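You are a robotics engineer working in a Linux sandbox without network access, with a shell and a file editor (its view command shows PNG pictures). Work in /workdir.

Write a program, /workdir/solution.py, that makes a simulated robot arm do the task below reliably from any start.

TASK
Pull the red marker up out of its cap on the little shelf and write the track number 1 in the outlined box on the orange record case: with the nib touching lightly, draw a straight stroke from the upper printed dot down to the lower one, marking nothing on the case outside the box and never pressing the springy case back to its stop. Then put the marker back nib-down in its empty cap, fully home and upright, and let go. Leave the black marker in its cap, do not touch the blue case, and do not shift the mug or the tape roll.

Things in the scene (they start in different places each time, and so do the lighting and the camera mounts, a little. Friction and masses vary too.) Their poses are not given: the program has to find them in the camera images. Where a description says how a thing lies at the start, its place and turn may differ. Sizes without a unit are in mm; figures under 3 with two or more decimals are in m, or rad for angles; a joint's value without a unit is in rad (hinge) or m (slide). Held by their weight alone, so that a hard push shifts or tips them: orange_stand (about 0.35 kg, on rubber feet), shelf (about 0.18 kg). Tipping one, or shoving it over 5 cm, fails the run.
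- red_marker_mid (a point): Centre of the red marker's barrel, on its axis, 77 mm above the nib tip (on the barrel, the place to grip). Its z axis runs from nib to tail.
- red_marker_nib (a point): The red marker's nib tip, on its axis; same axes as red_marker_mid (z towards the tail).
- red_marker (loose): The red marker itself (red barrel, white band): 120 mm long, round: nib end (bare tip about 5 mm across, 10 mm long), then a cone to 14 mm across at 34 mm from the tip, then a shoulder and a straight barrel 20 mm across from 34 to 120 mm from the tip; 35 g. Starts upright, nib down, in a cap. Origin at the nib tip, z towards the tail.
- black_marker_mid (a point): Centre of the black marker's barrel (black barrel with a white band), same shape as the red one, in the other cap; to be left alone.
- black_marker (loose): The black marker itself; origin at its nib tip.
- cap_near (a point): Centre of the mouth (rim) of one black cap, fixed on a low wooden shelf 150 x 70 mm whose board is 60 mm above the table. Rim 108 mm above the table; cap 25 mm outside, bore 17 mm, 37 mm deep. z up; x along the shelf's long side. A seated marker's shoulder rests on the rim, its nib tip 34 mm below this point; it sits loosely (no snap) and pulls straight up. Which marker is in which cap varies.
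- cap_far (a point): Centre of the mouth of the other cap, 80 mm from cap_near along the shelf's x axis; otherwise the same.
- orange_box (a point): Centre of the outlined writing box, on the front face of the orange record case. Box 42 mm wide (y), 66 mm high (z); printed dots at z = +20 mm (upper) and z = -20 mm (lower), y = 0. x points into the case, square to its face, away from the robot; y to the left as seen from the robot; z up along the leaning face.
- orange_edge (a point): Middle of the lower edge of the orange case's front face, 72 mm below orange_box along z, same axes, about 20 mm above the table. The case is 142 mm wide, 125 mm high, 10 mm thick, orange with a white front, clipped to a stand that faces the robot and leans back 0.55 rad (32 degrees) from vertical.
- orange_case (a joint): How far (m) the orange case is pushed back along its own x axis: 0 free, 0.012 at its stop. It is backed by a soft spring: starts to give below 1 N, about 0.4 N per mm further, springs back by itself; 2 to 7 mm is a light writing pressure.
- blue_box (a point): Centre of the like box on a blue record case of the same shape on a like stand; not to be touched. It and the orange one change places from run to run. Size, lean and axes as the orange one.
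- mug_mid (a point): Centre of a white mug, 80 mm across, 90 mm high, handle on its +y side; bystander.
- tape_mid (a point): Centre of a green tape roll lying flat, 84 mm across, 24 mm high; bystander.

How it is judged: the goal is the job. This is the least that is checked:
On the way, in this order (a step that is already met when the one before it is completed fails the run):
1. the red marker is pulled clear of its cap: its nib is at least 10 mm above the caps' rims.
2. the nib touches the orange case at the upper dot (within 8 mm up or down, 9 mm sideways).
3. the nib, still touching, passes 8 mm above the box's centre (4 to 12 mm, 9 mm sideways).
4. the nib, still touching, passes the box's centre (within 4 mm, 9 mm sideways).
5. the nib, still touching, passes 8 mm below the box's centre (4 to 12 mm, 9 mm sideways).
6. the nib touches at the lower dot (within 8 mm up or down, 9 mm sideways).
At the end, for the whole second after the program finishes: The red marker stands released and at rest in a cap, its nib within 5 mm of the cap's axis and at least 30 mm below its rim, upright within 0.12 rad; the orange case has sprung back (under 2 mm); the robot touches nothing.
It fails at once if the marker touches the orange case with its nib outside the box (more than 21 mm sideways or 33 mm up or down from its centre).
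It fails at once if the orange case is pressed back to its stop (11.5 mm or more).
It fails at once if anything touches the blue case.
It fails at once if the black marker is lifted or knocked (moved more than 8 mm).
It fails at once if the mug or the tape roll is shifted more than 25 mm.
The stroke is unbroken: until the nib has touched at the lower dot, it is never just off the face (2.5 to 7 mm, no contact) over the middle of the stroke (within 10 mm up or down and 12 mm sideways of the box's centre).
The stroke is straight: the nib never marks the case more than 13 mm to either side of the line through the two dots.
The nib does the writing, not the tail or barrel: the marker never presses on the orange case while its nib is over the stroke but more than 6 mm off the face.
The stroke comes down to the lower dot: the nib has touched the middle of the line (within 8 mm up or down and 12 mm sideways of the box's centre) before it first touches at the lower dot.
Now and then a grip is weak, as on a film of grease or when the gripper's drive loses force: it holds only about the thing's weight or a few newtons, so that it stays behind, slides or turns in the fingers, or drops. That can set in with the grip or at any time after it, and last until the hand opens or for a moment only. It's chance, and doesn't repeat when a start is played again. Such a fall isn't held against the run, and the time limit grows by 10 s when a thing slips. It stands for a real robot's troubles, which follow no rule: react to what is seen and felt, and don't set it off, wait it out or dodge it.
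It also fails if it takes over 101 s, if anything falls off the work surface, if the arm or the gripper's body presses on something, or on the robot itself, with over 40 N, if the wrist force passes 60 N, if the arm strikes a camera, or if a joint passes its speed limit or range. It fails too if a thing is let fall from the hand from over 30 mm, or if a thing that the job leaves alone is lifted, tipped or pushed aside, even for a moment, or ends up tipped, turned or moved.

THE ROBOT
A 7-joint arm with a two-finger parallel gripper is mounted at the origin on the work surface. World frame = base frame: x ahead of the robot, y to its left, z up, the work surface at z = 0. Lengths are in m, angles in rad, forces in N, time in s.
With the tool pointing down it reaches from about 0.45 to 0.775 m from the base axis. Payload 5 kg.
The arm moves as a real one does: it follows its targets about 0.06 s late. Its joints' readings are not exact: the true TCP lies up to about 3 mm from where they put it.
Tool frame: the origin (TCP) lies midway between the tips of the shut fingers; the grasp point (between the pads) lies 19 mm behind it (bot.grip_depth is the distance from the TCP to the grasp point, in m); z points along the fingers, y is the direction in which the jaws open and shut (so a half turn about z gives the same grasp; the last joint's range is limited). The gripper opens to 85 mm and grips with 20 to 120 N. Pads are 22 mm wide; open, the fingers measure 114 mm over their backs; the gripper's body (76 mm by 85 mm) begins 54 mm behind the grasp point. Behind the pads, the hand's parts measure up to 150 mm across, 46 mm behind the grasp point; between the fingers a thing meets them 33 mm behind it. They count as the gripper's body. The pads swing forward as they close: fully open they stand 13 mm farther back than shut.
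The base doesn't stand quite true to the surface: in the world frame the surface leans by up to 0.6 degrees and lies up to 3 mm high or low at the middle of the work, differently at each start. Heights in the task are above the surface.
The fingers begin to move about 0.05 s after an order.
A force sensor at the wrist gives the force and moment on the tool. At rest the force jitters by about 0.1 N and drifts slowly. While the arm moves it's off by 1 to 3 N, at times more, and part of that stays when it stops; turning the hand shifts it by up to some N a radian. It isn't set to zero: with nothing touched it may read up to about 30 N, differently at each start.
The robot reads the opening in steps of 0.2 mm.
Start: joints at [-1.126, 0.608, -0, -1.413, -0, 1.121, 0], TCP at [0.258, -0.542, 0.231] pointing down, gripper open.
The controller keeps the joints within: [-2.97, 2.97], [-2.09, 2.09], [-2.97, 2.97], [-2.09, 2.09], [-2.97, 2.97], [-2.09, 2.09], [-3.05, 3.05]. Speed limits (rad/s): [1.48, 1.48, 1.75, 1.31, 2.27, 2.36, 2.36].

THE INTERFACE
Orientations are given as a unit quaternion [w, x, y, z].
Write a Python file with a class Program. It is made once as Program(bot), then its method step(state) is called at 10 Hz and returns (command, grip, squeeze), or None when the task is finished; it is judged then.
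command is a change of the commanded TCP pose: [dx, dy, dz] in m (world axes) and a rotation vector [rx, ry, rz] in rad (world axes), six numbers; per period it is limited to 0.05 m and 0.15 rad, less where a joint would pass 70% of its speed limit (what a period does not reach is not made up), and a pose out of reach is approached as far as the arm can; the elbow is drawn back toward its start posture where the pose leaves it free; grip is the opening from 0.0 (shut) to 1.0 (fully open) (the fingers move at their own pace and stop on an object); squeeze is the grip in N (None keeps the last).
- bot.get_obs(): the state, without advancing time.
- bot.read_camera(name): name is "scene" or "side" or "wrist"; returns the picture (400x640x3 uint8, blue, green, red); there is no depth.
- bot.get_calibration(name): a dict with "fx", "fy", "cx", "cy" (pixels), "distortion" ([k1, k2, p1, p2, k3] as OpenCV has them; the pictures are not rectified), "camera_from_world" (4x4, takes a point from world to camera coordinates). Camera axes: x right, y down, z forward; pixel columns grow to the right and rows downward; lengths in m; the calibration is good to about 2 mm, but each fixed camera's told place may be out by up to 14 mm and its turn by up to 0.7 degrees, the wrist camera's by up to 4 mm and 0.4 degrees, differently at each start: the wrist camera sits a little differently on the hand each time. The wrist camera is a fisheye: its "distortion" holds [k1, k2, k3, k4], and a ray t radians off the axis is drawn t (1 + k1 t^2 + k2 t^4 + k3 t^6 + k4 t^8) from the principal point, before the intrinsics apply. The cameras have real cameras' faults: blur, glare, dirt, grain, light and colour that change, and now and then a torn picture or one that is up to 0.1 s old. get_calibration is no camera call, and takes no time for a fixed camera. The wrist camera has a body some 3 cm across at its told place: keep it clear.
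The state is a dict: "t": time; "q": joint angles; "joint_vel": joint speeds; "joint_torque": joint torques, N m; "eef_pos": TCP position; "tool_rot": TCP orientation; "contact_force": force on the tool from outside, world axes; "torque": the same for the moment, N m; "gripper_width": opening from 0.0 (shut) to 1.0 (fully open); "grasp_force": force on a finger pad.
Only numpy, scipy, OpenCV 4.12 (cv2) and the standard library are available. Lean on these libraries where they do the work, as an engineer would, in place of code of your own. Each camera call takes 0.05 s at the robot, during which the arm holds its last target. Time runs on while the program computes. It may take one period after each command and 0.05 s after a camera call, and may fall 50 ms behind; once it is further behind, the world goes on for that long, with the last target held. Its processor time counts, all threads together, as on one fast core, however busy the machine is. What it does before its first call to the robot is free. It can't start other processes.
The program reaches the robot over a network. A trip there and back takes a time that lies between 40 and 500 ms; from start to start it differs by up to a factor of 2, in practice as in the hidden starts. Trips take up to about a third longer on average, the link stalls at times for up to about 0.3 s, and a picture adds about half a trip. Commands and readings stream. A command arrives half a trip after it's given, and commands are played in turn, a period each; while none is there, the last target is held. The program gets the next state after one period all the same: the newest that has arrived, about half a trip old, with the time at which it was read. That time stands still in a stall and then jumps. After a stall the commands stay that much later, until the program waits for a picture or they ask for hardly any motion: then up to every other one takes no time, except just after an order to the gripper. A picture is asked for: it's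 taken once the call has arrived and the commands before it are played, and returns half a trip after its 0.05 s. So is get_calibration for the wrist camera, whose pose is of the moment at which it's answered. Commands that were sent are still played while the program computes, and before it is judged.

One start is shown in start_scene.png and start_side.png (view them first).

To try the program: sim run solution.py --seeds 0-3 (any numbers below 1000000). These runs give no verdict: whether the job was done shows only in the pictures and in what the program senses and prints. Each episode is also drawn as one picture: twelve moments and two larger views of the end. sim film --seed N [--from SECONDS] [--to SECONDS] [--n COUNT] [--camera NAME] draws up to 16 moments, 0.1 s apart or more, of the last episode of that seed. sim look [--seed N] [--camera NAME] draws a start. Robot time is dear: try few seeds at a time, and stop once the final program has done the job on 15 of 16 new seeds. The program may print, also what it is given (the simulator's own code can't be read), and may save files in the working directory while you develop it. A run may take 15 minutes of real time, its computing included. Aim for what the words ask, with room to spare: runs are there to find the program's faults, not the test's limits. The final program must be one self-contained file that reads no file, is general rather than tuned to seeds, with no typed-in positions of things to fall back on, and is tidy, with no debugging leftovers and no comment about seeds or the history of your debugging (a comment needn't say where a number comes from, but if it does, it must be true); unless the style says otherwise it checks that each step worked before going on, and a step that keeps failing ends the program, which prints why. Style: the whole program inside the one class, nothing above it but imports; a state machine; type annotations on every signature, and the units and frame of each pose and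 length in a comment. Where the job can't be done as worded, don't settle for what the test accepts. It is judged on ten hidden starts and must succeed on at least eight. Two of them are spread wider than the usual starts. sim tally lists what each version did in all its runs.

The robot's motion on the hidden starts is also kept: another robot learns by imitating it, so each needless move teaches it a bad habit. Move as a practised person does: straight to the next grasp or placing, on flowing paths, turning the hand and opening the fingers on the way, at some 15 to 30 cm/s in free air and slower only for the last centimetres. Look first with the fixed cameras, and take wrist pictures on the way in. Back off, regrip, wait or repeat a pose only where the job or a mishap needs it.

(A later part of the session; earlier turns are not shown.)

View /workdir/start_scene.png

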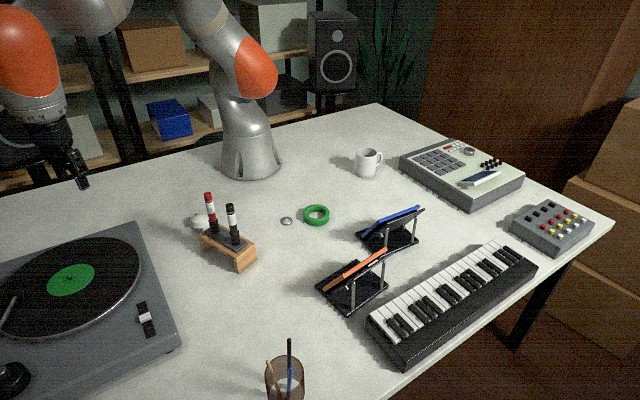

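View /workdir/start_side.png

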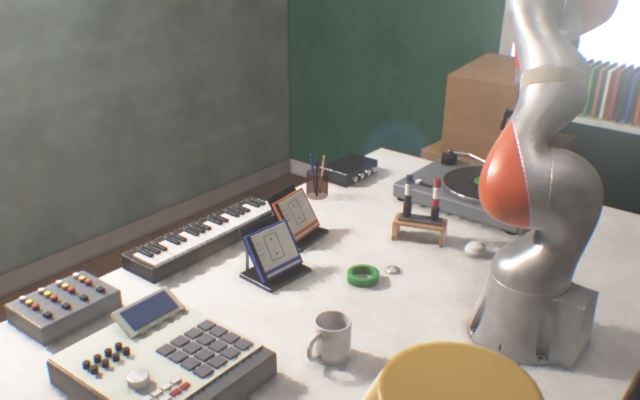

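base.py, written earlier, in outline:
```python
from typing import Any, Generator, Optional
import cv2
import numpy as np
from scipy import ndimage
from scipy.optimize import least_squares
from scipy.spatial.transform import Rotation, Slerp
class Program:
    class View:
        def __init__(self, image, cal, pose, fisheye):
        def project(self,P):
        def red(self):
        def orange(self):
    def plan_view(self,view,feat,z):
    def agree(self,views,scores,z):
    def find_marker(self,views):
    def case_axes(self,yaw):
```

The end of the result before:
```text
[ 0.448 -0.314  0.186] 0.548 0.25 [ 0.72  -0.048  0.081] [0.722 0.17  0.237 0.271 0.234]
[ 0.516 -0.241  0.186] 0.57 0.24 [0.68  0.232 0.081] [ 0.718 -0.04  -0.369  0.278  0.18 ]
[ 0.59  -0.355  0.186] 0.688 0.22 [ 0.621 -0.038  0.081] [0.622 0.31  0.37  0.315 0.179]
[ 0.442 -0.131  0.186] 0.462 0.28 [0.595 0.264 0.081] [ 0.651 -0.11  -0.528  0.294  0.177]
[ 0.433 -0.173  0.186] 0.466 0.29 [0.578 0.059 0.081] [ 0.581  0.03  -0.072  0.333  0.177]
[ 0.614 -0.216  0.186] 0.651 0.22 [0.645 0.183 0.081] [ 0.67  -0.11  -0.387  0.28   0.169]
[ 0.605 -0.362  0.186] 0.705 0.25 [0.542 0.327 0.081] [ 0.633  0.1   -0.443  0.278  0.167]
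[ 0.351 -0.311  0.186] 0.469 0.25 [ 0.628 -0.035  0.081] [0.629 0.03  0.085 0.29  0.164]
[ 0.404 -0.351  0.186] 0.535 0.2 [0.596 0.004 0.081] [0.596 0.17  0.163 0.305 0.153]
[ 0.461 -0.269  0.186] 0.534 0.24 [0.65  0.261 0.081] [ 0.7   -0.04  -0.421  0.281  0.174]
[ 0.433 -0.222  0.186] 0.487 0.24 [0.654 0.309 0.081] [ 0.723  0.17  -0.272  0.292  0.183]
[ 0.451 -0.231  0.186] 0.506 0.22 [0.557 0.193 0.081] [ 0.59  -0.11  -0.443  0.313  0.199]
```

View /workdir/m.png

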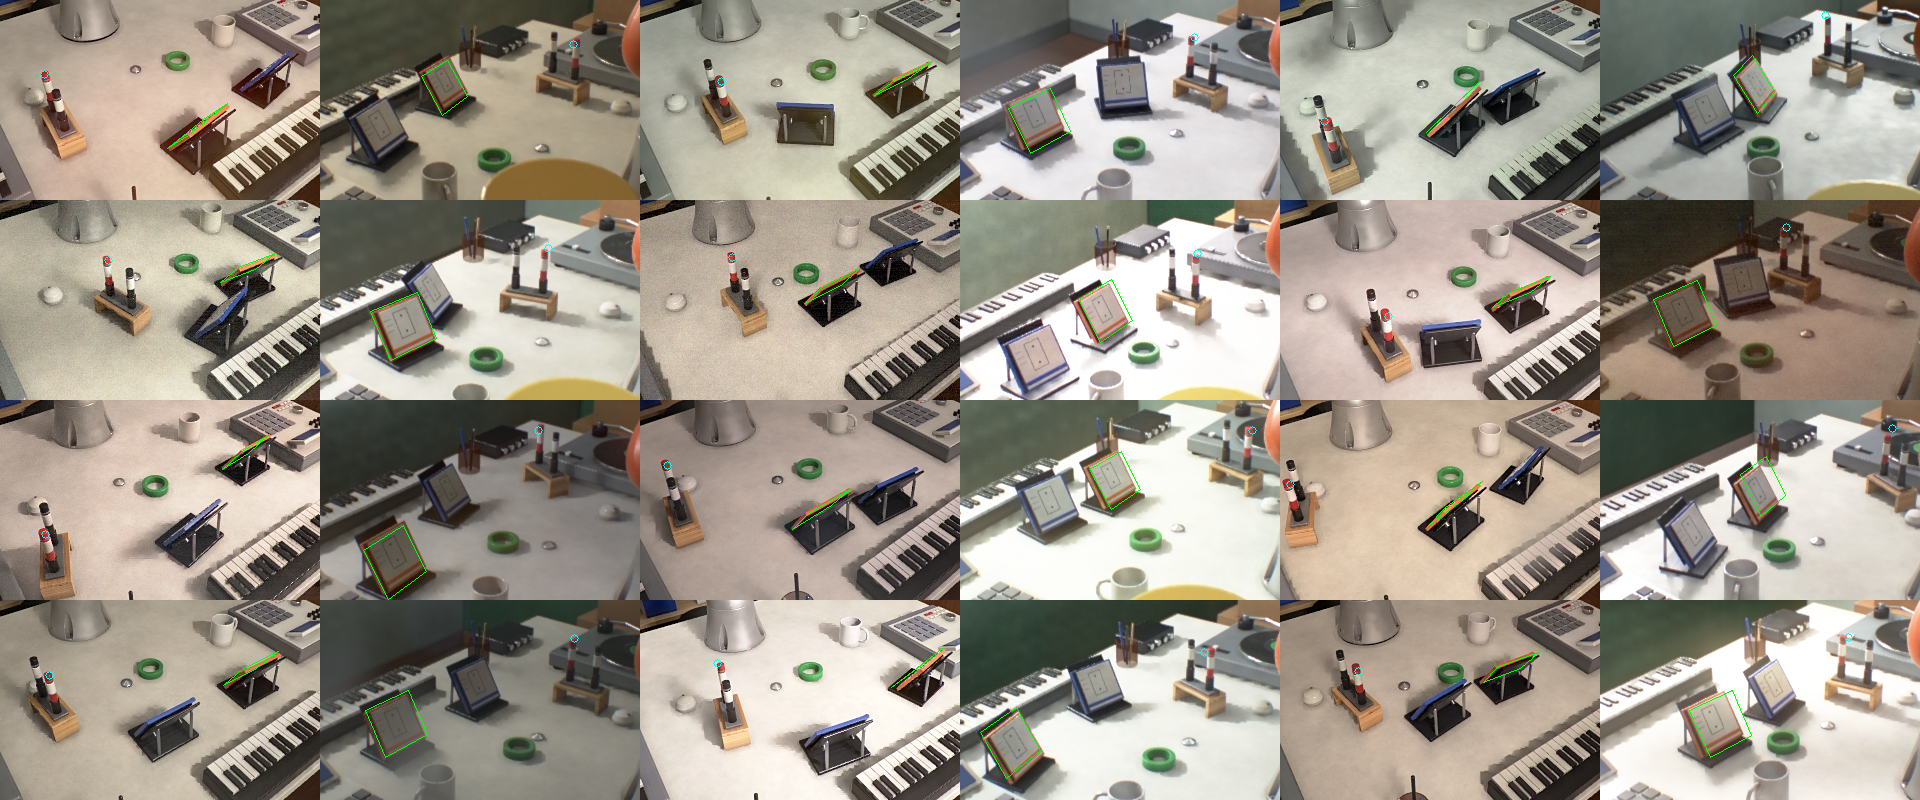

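```bash
cd /workdir; cat > probe2_tail.py <<'E'
    def __init__(s,bot=None):
        s.bot=bot;s.g=s.run();s.grip=1.;s.log=[];s.pics=[];s.tag=''
    def step(s,st):
        s.st=st
        try: c=next(s.g)
        except StopIteration:
            import pickle
            n='d/q_%d.pkl'%s.id;pickle.dump((s.log,s.pics),open(n,'wb'));print(n);return None
        s.log.append((s.tag,st,s.p.copy()))
        return c,s.grip,60.
    def go(s,p,R=None,v=.2):
        R=s.R if R is None else R
        w=Rotation.from_matrix(R@s.R.T).as_rotvec();d=p-s.p
        n=int(max(np.linalg.norm(d)/v,np.linalg.norm(w)/.6,.5)*10)+1
        u=np.linspace(0,1,n+1)
        if v>.05:u=u*u*(3-2*u)
        for k in np.diff(u):
            s.p=s.p+k*d;yield np.r_[k*d,k*w]
        s.R=R
    def hold(s,n):
        for _ in range(n): yield np.zeros(6)
    def pic(s,tag,extra=None):
        im=s.bot.read_camera('wrist');st=s.bot.get_obs();c=s.bot.get_calibration('wrist')
        s.pics.append((tag,im,c,st,extra));print(tag,st['t'],(st['eef_pos']-s.p)*1e3,(s.bot.get_obs()['eef_pos']-s.p)*1e3,st['gripper_width'],st['grasp_force'])
        return s.View(im,c,np.linalg.inv(c['camera_from_world']),True)
    def run(s):
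        np.set_printoptions(precision=3,suppress=True)
        s.p=s.st['eef_pos'].copy();s.R=Rotation.from_quat(s.st['tool_rot'],scalar_first=True).as_matrix()
        V=[]
        for n in('scene','side'):
            c=s.bot.get_calibration(n);V.append(s.View(s.bot.read_camera(n),c,np.linalg.inv(c['camera_from_world']),False))
        s.id=int(abs(V[1].pose[0,3])*1e5)
        m,_,_=s.find_marker(V);c,yaw,_=s.find_case(V)
        H=lambda y,t:Rotation.from_euler('ZYX',[y,-t,np.pi]).as_matrix()
        R0=H(np.arctan2(m[1],m[0]),0)
        yield from s.go(np.r_[m[:2],.225],R0);yield from s.hold(1)
        v=s.pic('look',m)
        f=v.red();f=cv2.GaussianBlur(f,(0,0),6)
        x,y=np.meshgrid(np.arange(-.03,.03,.0005),np.arange(-.03,.03,.0005));G=np.stack([x,y,0*x],-1)+m
        sc=cv2.remap(f,v.project(G).astype(np.float32),None,1);m2=G[sc>.6*sc.max()].mean(0);print(m2-m)
        g=np.r_[m2[:2],.152]
        s.grip=.6;yield from s.go(g+[0,0,.05],v=.1);yield from s.go(g,v=.1);s.pic('pre');s.tag='close';s.grip=0;yield from s.hold(10);s.pic('closed')
        s.tag='lift';yield from s.go(g+[0,0,.14],v=.15);yield from s.hold(3);s.pic('up')
        A=s.case_axes(yaw);R1=H(yaw,.4);nib=c+A@[-.08,0,.03]
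        s.tag='go';yield from s.go(nib-R1[:,2]*.078+[0,0,.05],R1);yield from s.go(nib-R1[:,2]*.078,v=.1);yield from s.hold(1);s.pic('case',(c,yaw))
        s.tag='app';yield from s.go(s.p+A@[.04,0,-.01],v=.06);s.tag='h';yield from s.hold(6);s.pic('case2',(c,yaw))
        yield from s.hold(5);s.tag='slow';yield from s.go(s.p+A@[.012,0,0],v=.007);s.tag='h';yield from s.hold(8)
        s.tag='stroke';yield from s.go(s.p+A@[0,0,-.04],v=.02);s.tag='h';yield from s.hold(8)
        s.tag='back';yield from s.go(s.p+A@[-.08,0,.1]);yield from s.go(g+[0,0,.14],R0);yield from s.go(g+[0,0,.05],v=.1);yield from s.hold(1);s.pic('cap')
        s.tag='ins';yield from s.go(g,v=.03);s.tag='h';yield from s.hold(6);s.grip=.6;s.tag='open';yield from s.hold(6);yield from s.go(g+[0,0,.08],v=.1);s.pic('end')
E
cat base.py probe2_tail.py > probe2.py; time sim run probe2.py --seeds 0-3
```

```text
seed 0: ran (32.97 s, 0.07 s of it while the program computed)
  peaks (forces smoothed over 0.04 s; joint_speed as a share of its limit): {'wrist_N': 7.15, 'joint_speed': 0.42}
  printed:
    look 3.8667 [-0.001  0.015 -0.006] [-0.014 -0.002 -0.005] 1.0000585480093676 0.0
    [ 0.018 -0.014  0.   ]
    pre 5.9 [-0.013  0.03  -0.029] [-0.012 -0.007 -0.005] 0.6007611241217798 0.0
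    closed 7.7417 [-0.016  0.019 -0.011] [-0.019  0.006 -0.016] 0.21779859484777514 58.27744424343109
    up 9.8667 [-0.015  0.029 -0.023] [-0.008  0.012 -0.006] 0.21779859484777514 58.29097509384155
    case 13.5833 [-0.032  0.005 -0.032] [-0.019 -0.007 -0.025] 0.21779859484777514 58.365063071250916
    case2 15.7 [-0.031  0.019 -0.021] [-0.026  0.    -0.021] 0.21779859484777514 58.36459994316101
    cap 26.525 [-0.036 -0.018 -0.023] [-0.023  0.015 -0.022] 0.21779859484777514 58.36477339267731
    end 31.2167 [-0.009 -0.009  0.019] [-0.008  0.001 -0.01 ] 0.6007611241217798 0.0
    d/q_42837.pkl
seed 1: ran (34.73 s, 0.1 s of it while the program computed)
  peaks (forces smoothed over 0.04 s; joint_speed as a share of its limit): {'wrist_N': 3.66, 'joint_speed': 0.66}
  printed:
    look 4.175 [0.007 0.002 0.013] [-0.002 -0.003  0.004] 1.0000585480093676 0.0
    [-0.006  0.01   0.   ]
    pre 6.5917 [-0.007  0.002  0.005] [-0.006 -0.015  0.005] 0.6007611241217798 0.0
    closed 8.8 [-0.016 -0.023 -0.006] [ 0.001 -0.001  0.002] 0.21779859484777514 58.40296804904938
    up 11.3167 [-0.004  0.006 -0.027] [-0.006  0.003 -0.011] 0.21779859484777514 58.420541882514954
    case 14.7917 [-0.025 -0.013 -0.016] [-0.035  0.011 -0.023] 0.21779859484777514 58.454076647758484
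    case2 17.2917 [-0.035 -0.01  -0.025] [-0.03   0.003 -0.019] 0.21779859484777514 58.45425009727478
    cap 27.8167 [-0.015 -0.002 -0.018] [-0.018  0.    -0.02 ] 0.21779859484777514 58.48690330982208
    end 32.725 [ 0.006 -0.007  0.005] [0.005 0.007 0.002] 0.6007611241217798 0.0
    d/q_42150.pkl
seed 2: ran (35.73 s, 0.1 s of it while the program computed)
  peaks (forces smoothed over 0.04 s; joint_speed as a share of its limit): {'wrist_N': 3.22, 'joint_speed': 0.38}
  printed:
    look 4.0 [-0.004 -0.012  0.007] [-0.004 -0.013  0.008] 1.0000585480093676 0.0
    [-0.013 -0.007  0.   ]
    pre 6.25 [-0.002  0.002 -0.014] [-0.01  -0.018  0.01 ] 0.6007611241217798 0.0
    closed 8.4083 [ 0.008 -0.004  0.019] [ 0.007 -0.001  0.023] 0.21779859484777514 58.40056657791138
    up 10.775 [-0.013  0.006 -0.008] [-0.023 -0.016 -0.013] 0.21779859484777514 58.447641134262085
    case 15.0917 [-0.02  -0.002 -0.01 ] [-0.02  -0.012 -0.015] 0.21779859484777514 58.43754172325134
    case2 17.5917 [-0.017 -0.007 -0.012] [-0.021 -0.011 -0.007] 0.21779859484777514 58.43873620033264
    cap 28.9917 [-0.014 -0.006 -0.002] [-0.026 -0.018 -0.011] 0.21779859484777514 58.45091164112091
    end 33.8167 [-0.013 -0.017  0.013] [-0.006  0.004  0.004] 0.6007611241217798 0.0
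    d/q_43182.pkl
seed 3: ran (31.88 s, 0.09 s of it while the program computed)
  peaks (forces smoothed over 0.04 s; joint_speed as a share of its limit): {'wrist_N': 4.66, 'joint_speed': 0.3}
  printed:
    look 3.225 [0.003 0.007 0.006] [-0.011  0.001 -0.002] 1.0000585480093676 0.0
    [-0.009  0.002  0.   ]
    pre 5.3333 [-0.002  0.034 -0.031] [-0.022 -0.007  0.002] 0.6007611241217798 0.0
    closed 7.25 [-0.005 -0.117  0.104] [ 0.002 -0.076  0.102] 0.21779859484777514 58.357810378074646
    up 9.4667 [-0.024 -0.001 -0.01 ] [-0.008  0.011 -0.011] 0.21779859484777514 58.4775048494339
    case 12.8083 [-0.022  0.001 -0.019] [-0.041  0.009 -0.026] 0.21779859484777514 58.5134893655777
    case2 15.0167 [-0.042  0.002 -0.032] [-0.023  0.009 -0.009] 0.21779859484777514 58.51238250732422
    cap 25.4583 [-0.022 -0.003 -0.011] [-0.018  0.014 -0.022] 0.21779859484777514 58.54742109775543
    end 30.0667 [-0.009 -0.008  0.02 ] [-0.01   0.     0.007] 0.6007611241217798 0.0
    d/q_45764.pkl
seed 0 drawn, picture: /workdir/pics/film_16_0.png
seed 1 drawn, picture: /workdir/pics/film_16_1.png
seed 2 drawn, picture: /workdir/pics/film_16_2.png
seed 3 drawn, picture: /workdir/pics/film_16_3.png
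4 run

real	0m55.068s
user	0m0.033s
sys	0m0.012s
```

```bash
cd /workdir; cat > v3.py <<'E'
import pickle,glob,numpy as np,cv2
Q=[pickle.load(open(f,'rb')) for f in sorted(glob.glob('d/q_*'))]
cv2.imwrite('m.png',np.vstack([np.hstack([cv2.resize(p[1][100:320,200:440],None,fx=2,fy=2,interpolation=2) for q in Q for p in q[1] if p[0]==t]) for t in('look','pre','case','case2','cap')]))
try:
  import matplotlib;print('mpl')
except Exception as e:print(e)
im=np.full((1200,1800,3),255,np.uint8)
for k,(L,_) in enumerate(Q):
    F=np.array([l[1]['contact_force'] for l in L]);F-=np.median(F,0);y0=150+300*k
    for n in range(-3,4):cv2.line(im,(0,y0-40*n),(1800,y0-40*n),(220,220,220))
    for i,l in enumerate(L):
        if i and l[0]!=L[i-1][0]:cv2.line(im,(7*i,y0-140),(7*i,y0+140),(150,150,150));cv2.putText(im,l[0],(7*i,y0-125),0,.5,(0,0,0))
    for a,c in enumerate([(0,0,255),(0,160,0),(255,0,0)]):
        cv2.polylines(im,[np.c_[7*np.arange(len(F)),y0-40*F[:,a]].astype(np.int32)],False,c)
cv2.imwrite('m2.png',im)
E
python3 v3.py
```

View /workdir/m.png

View /workdir/m2.png

View /workdir/pics/film_16_0.png

```text
No module named 'matplotlib'
```

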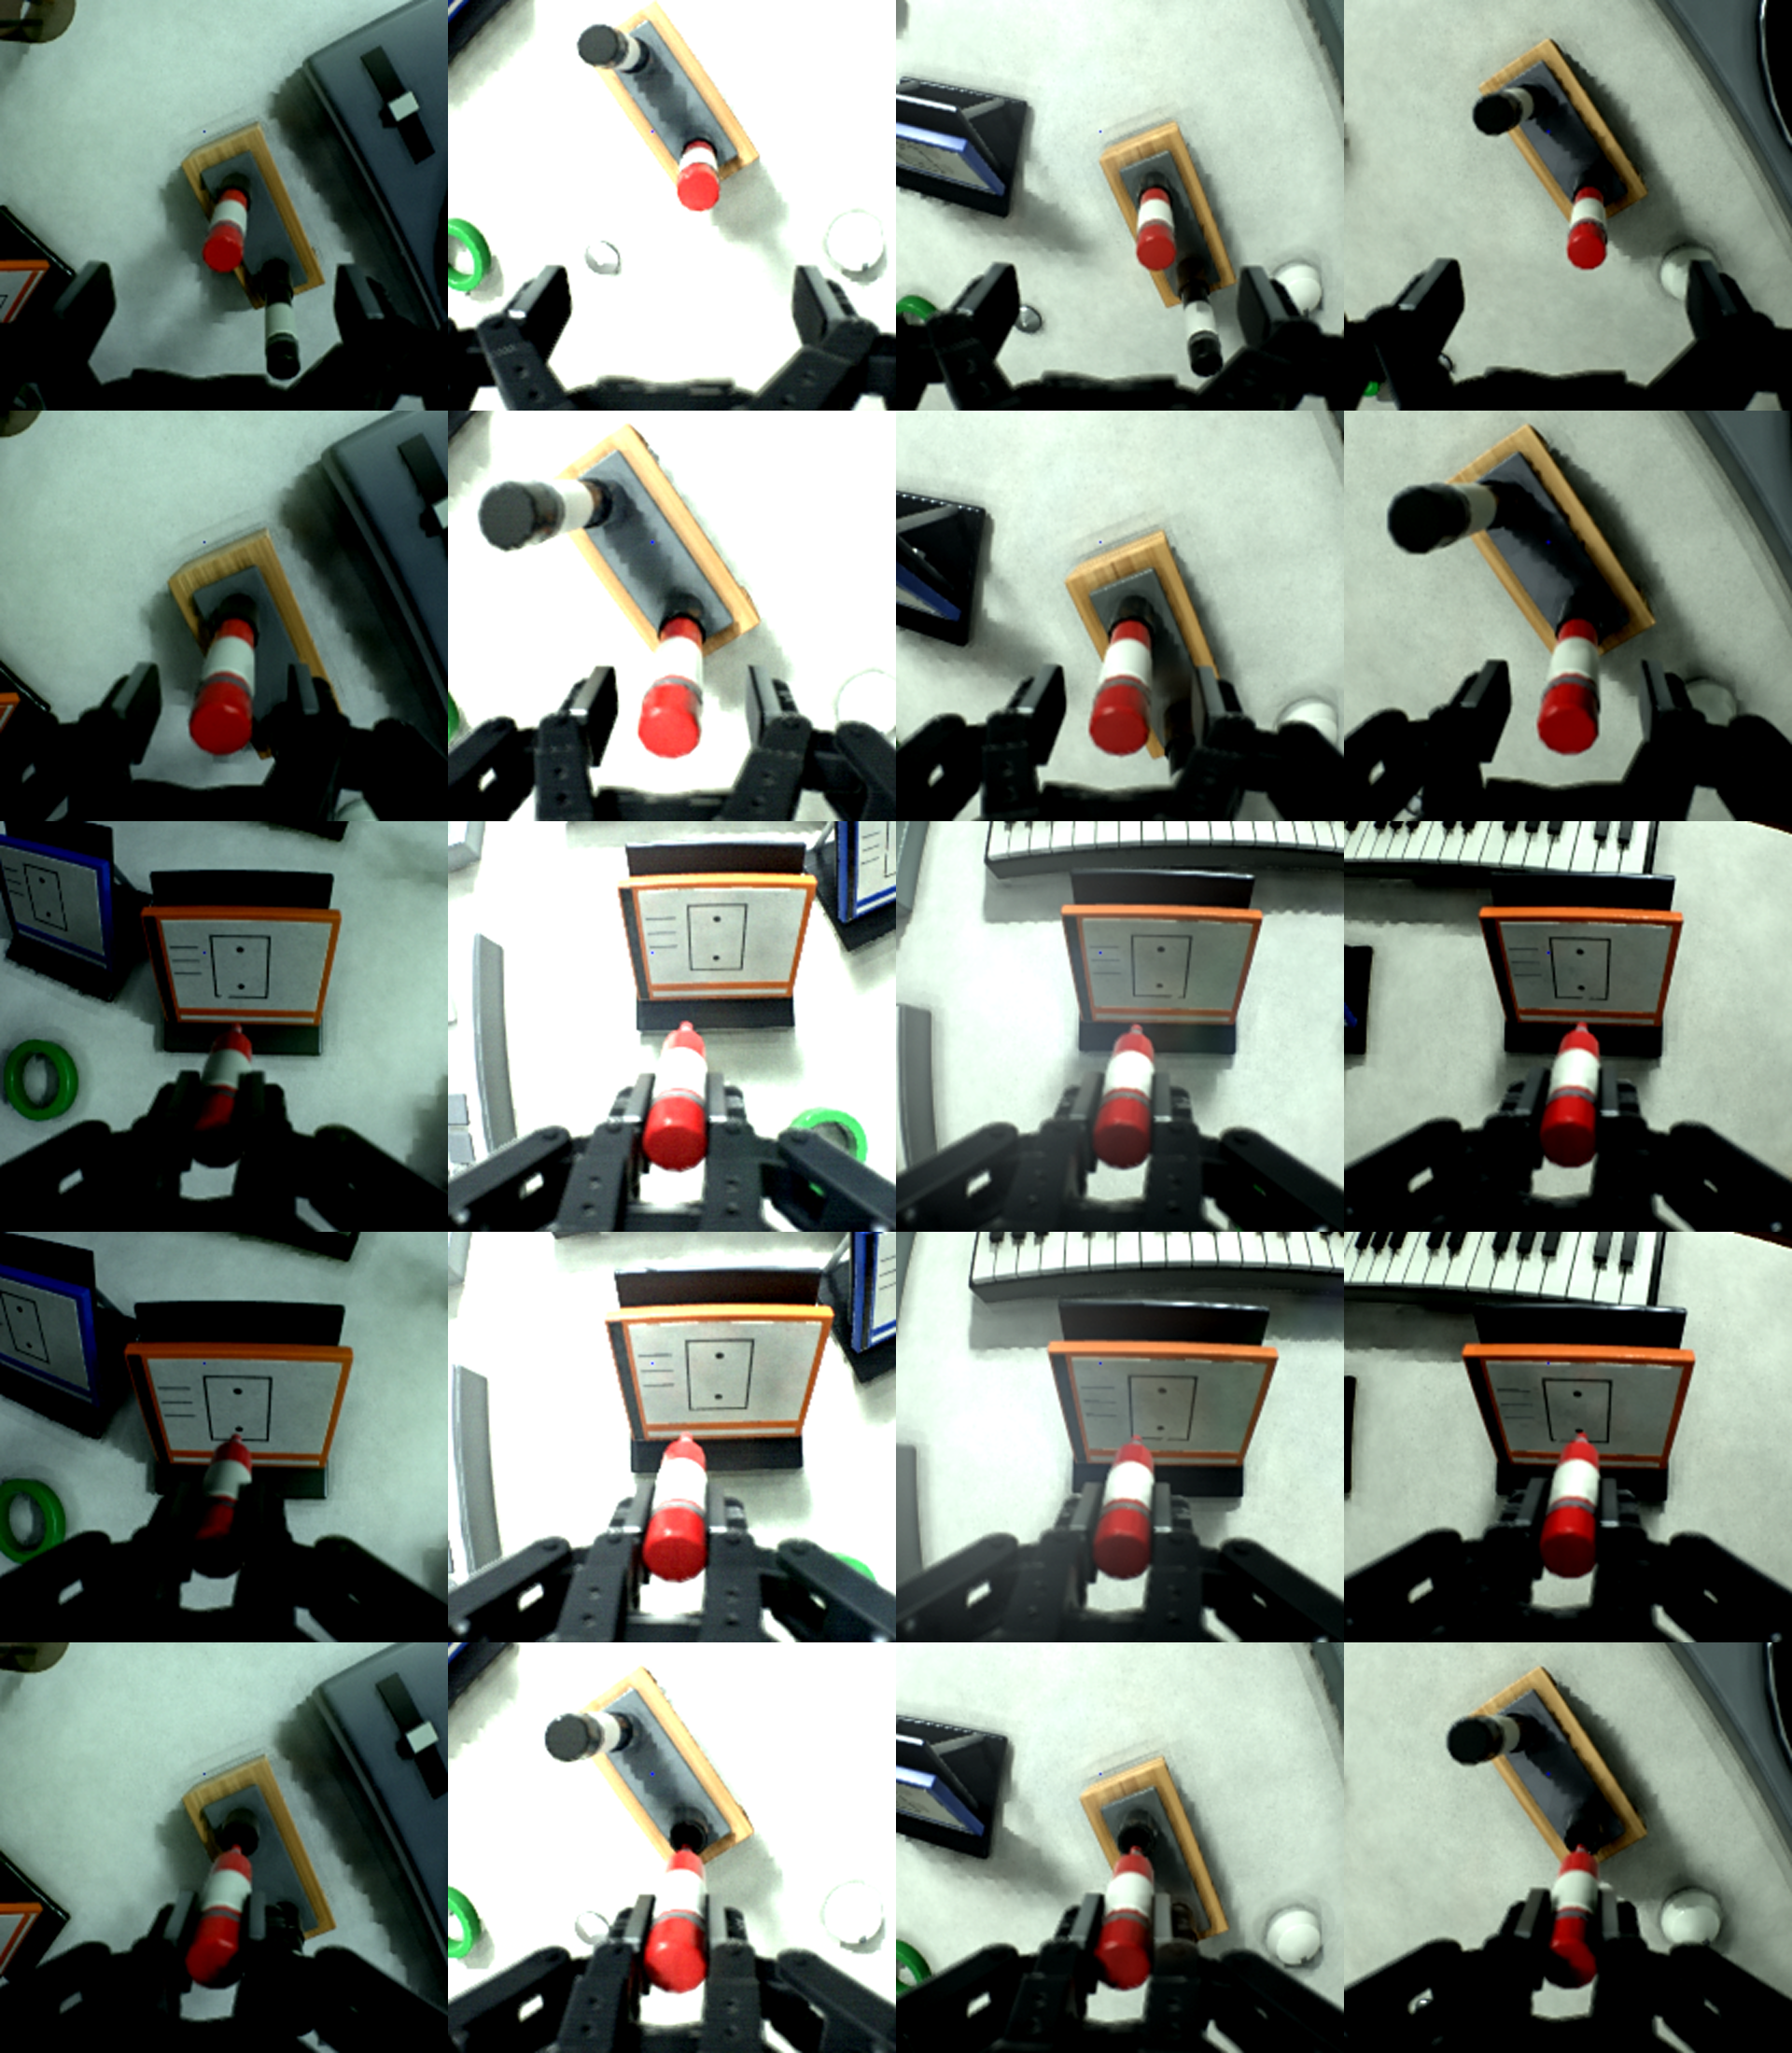

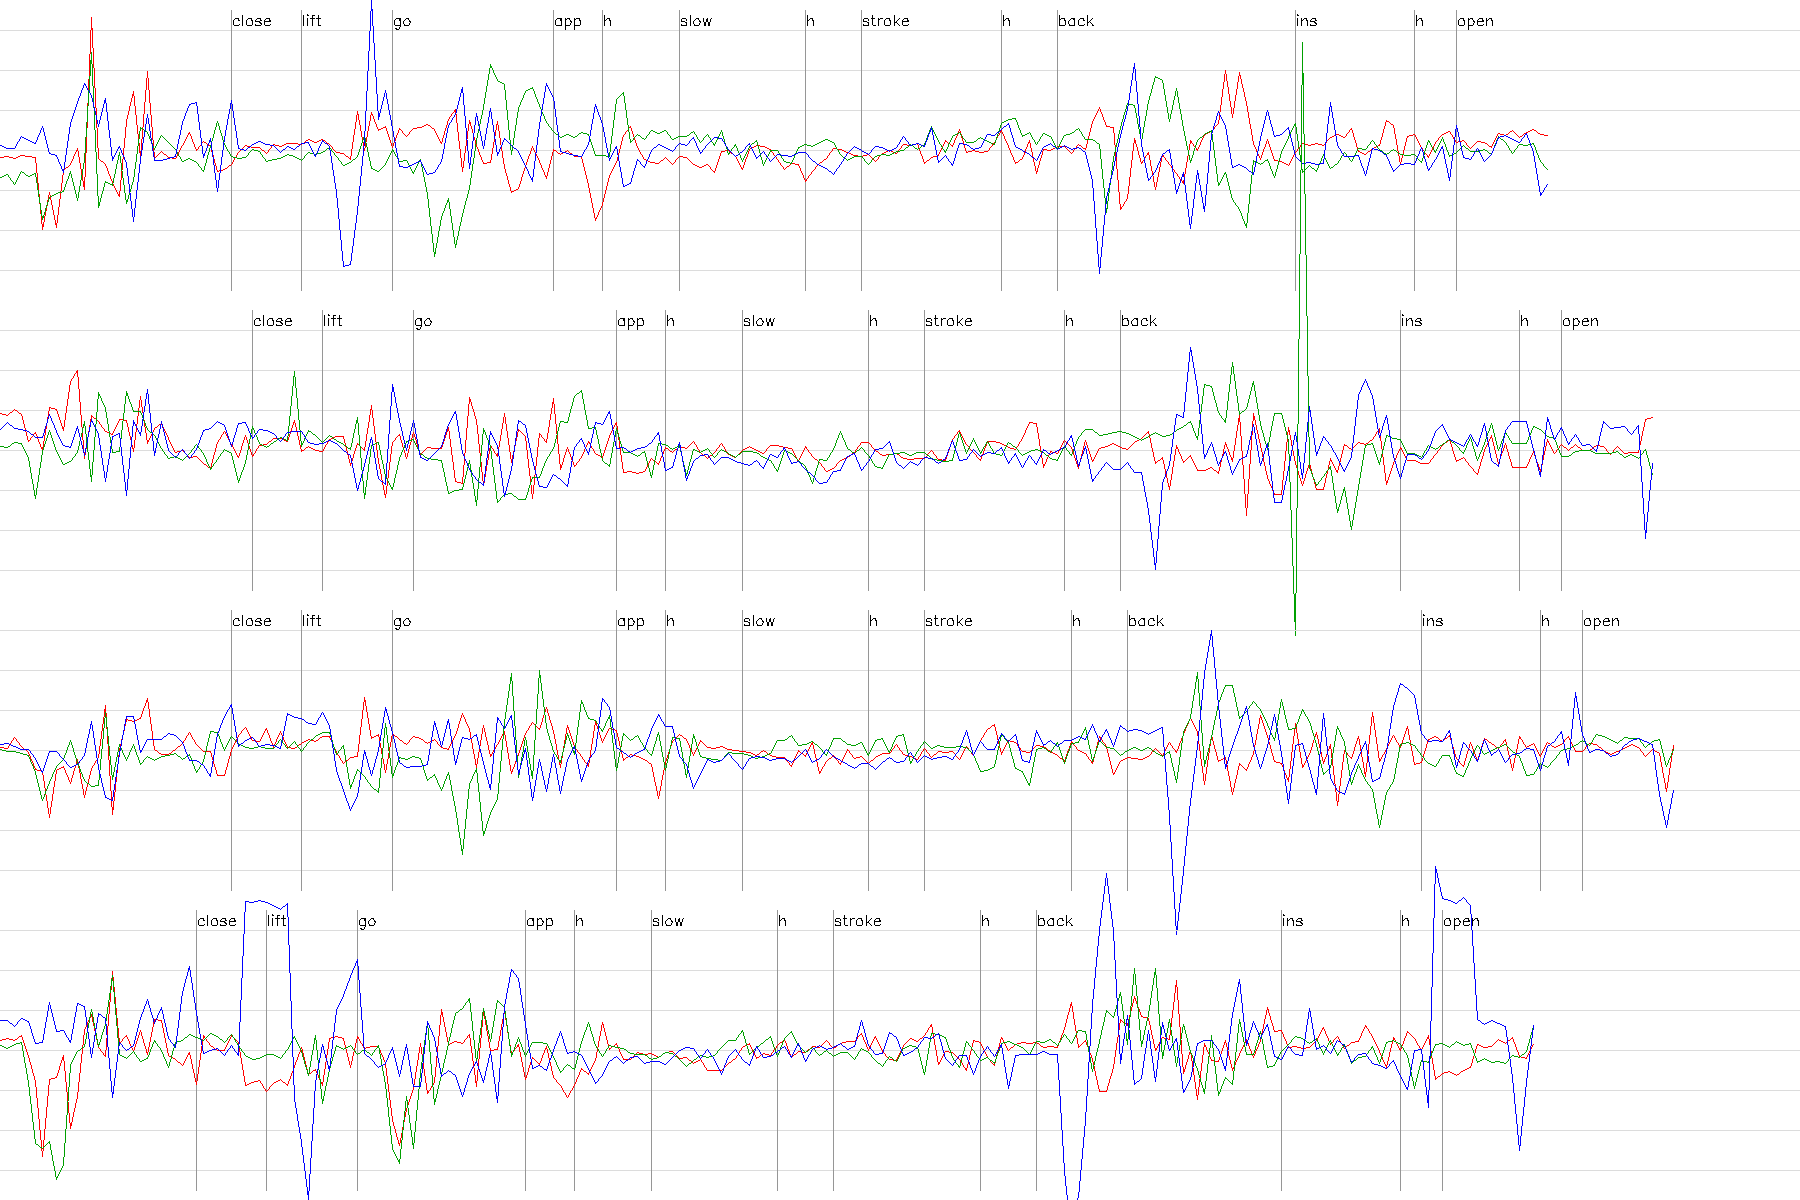

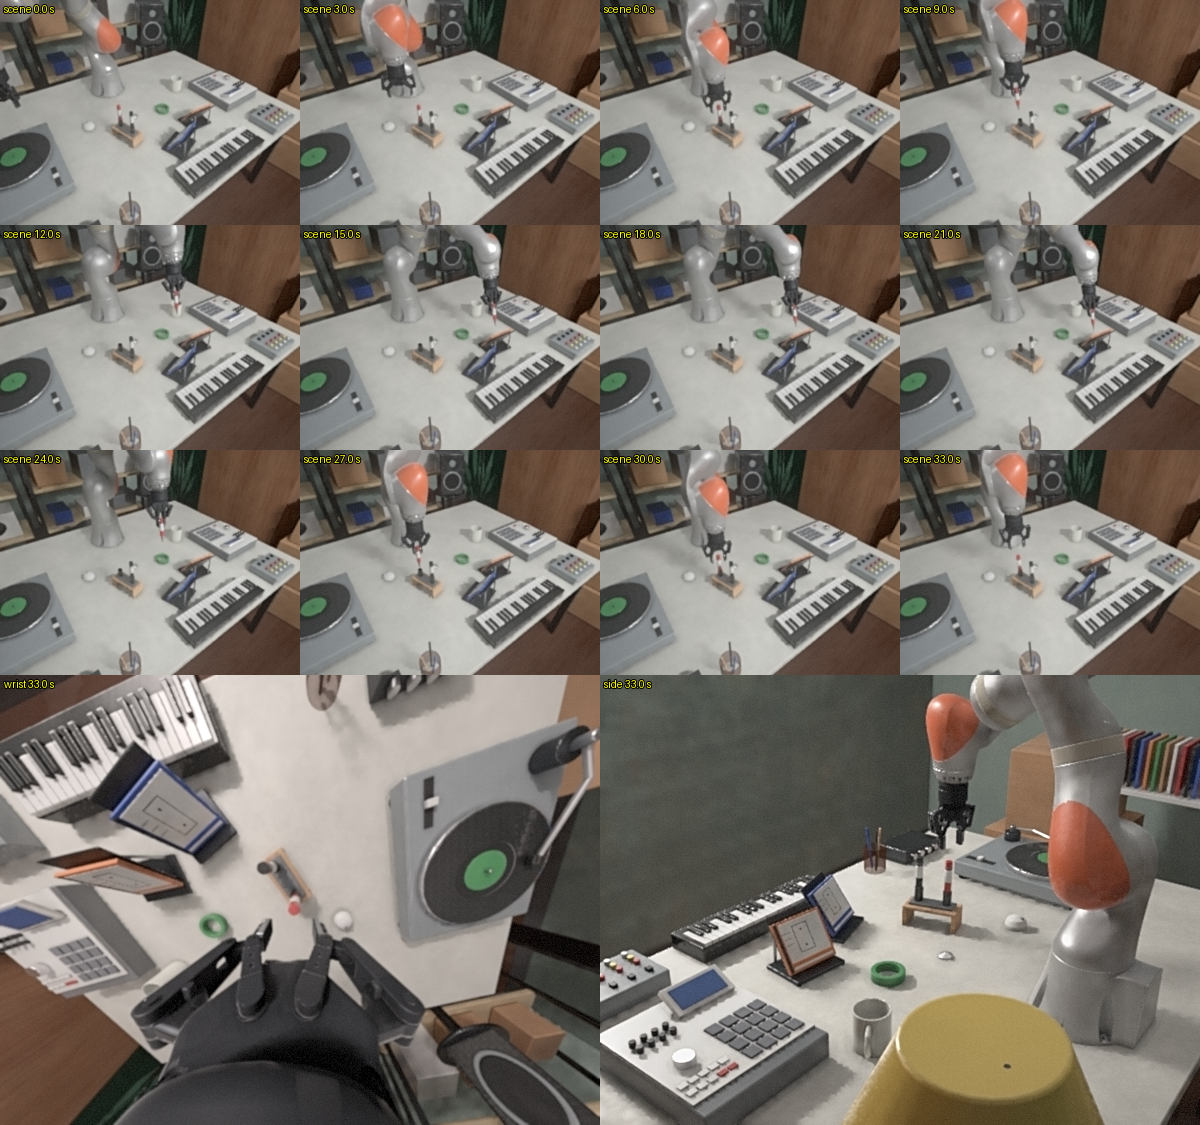

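```bash
cd /workdir; cat > t2.py <<'E'
from base import *
import pickle,glob,time
np.set_printoptions(precision=2,suppress=True,linewidth=170)
P=Program()
def TT(st):
    T=np.eye(4);T[:3,:3]=Rotation.from_quat(st['tool_rot'],scalar_first=True).as_matrix();T[:3,3]=st['eef_pos'];return T
Ds=[pickle.load(open(f,'rb')) for f in sorted(glob.glob('d/p_*'))]
Q=[pickle.load(open(f,'rb')) for f in sorted(glob.glob('d/q_*'))]
T=[]
for q in Q[1:]:
  row=[]
  for tag,im,c,st,ex in q[1]:
    v=P.View(im,c,np.linalg.inv(c['camera_from_world']),True);H=TT(st)
    def draw(x0,y0,k,lines):
        o=cv2.resize(im[y0:y0+600//k,x0:x0+600//k],None,fx=k,fy=k,interpolation=2)
        for L in lines:
            u=(v.project(np.array(L)@H[:3,:3].T+H[:3,3])-[x0,y0]+.5)*k-.5;cv2.polylines(o,[u.round().astype(np.int32)],False,(0,255,0))
        row.append(o)
    if tag=='look': draw(215,170,3,[[(.011,s*.05,-.04),(.011,s*.05,-.013),(.011,s*.0425,-.013),(-.011,s*.0425,-.013),(-.011,s*.0425,-.05)] for s in(1,-1)]+[[(.038,-.01,-.073),(.038,.01,-.073)]])
    if tag=='up':
        a=np.linspace(-1.5,0,10)
        draw(270,205,6,[np.c_[r*np.cos(a),r*np.sin(a),0*a+.078-s] for s,r in((0,.0025),(.034,.01),(.06,.01),(.094,.01),(.104,.01),(.12,.01),(.12,-.01))])
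    if tag=='case':
        y,z=np.meshgrid(np.arange(300,-300,-1)/3e3,np.arange(300,-300,-1)/3e3)
        row.append(cv2.remap(im,v.project(np.stack([0*y,y,z],-1)@P.case_axes(ex[1]).T+ex[0]).astype(np.float32),None,2))
  T.append(np.hstack(row))
cv2.imwrite('m.png',np.vstack(T))
E
python3 t2.py
```

View /workdir/m.png

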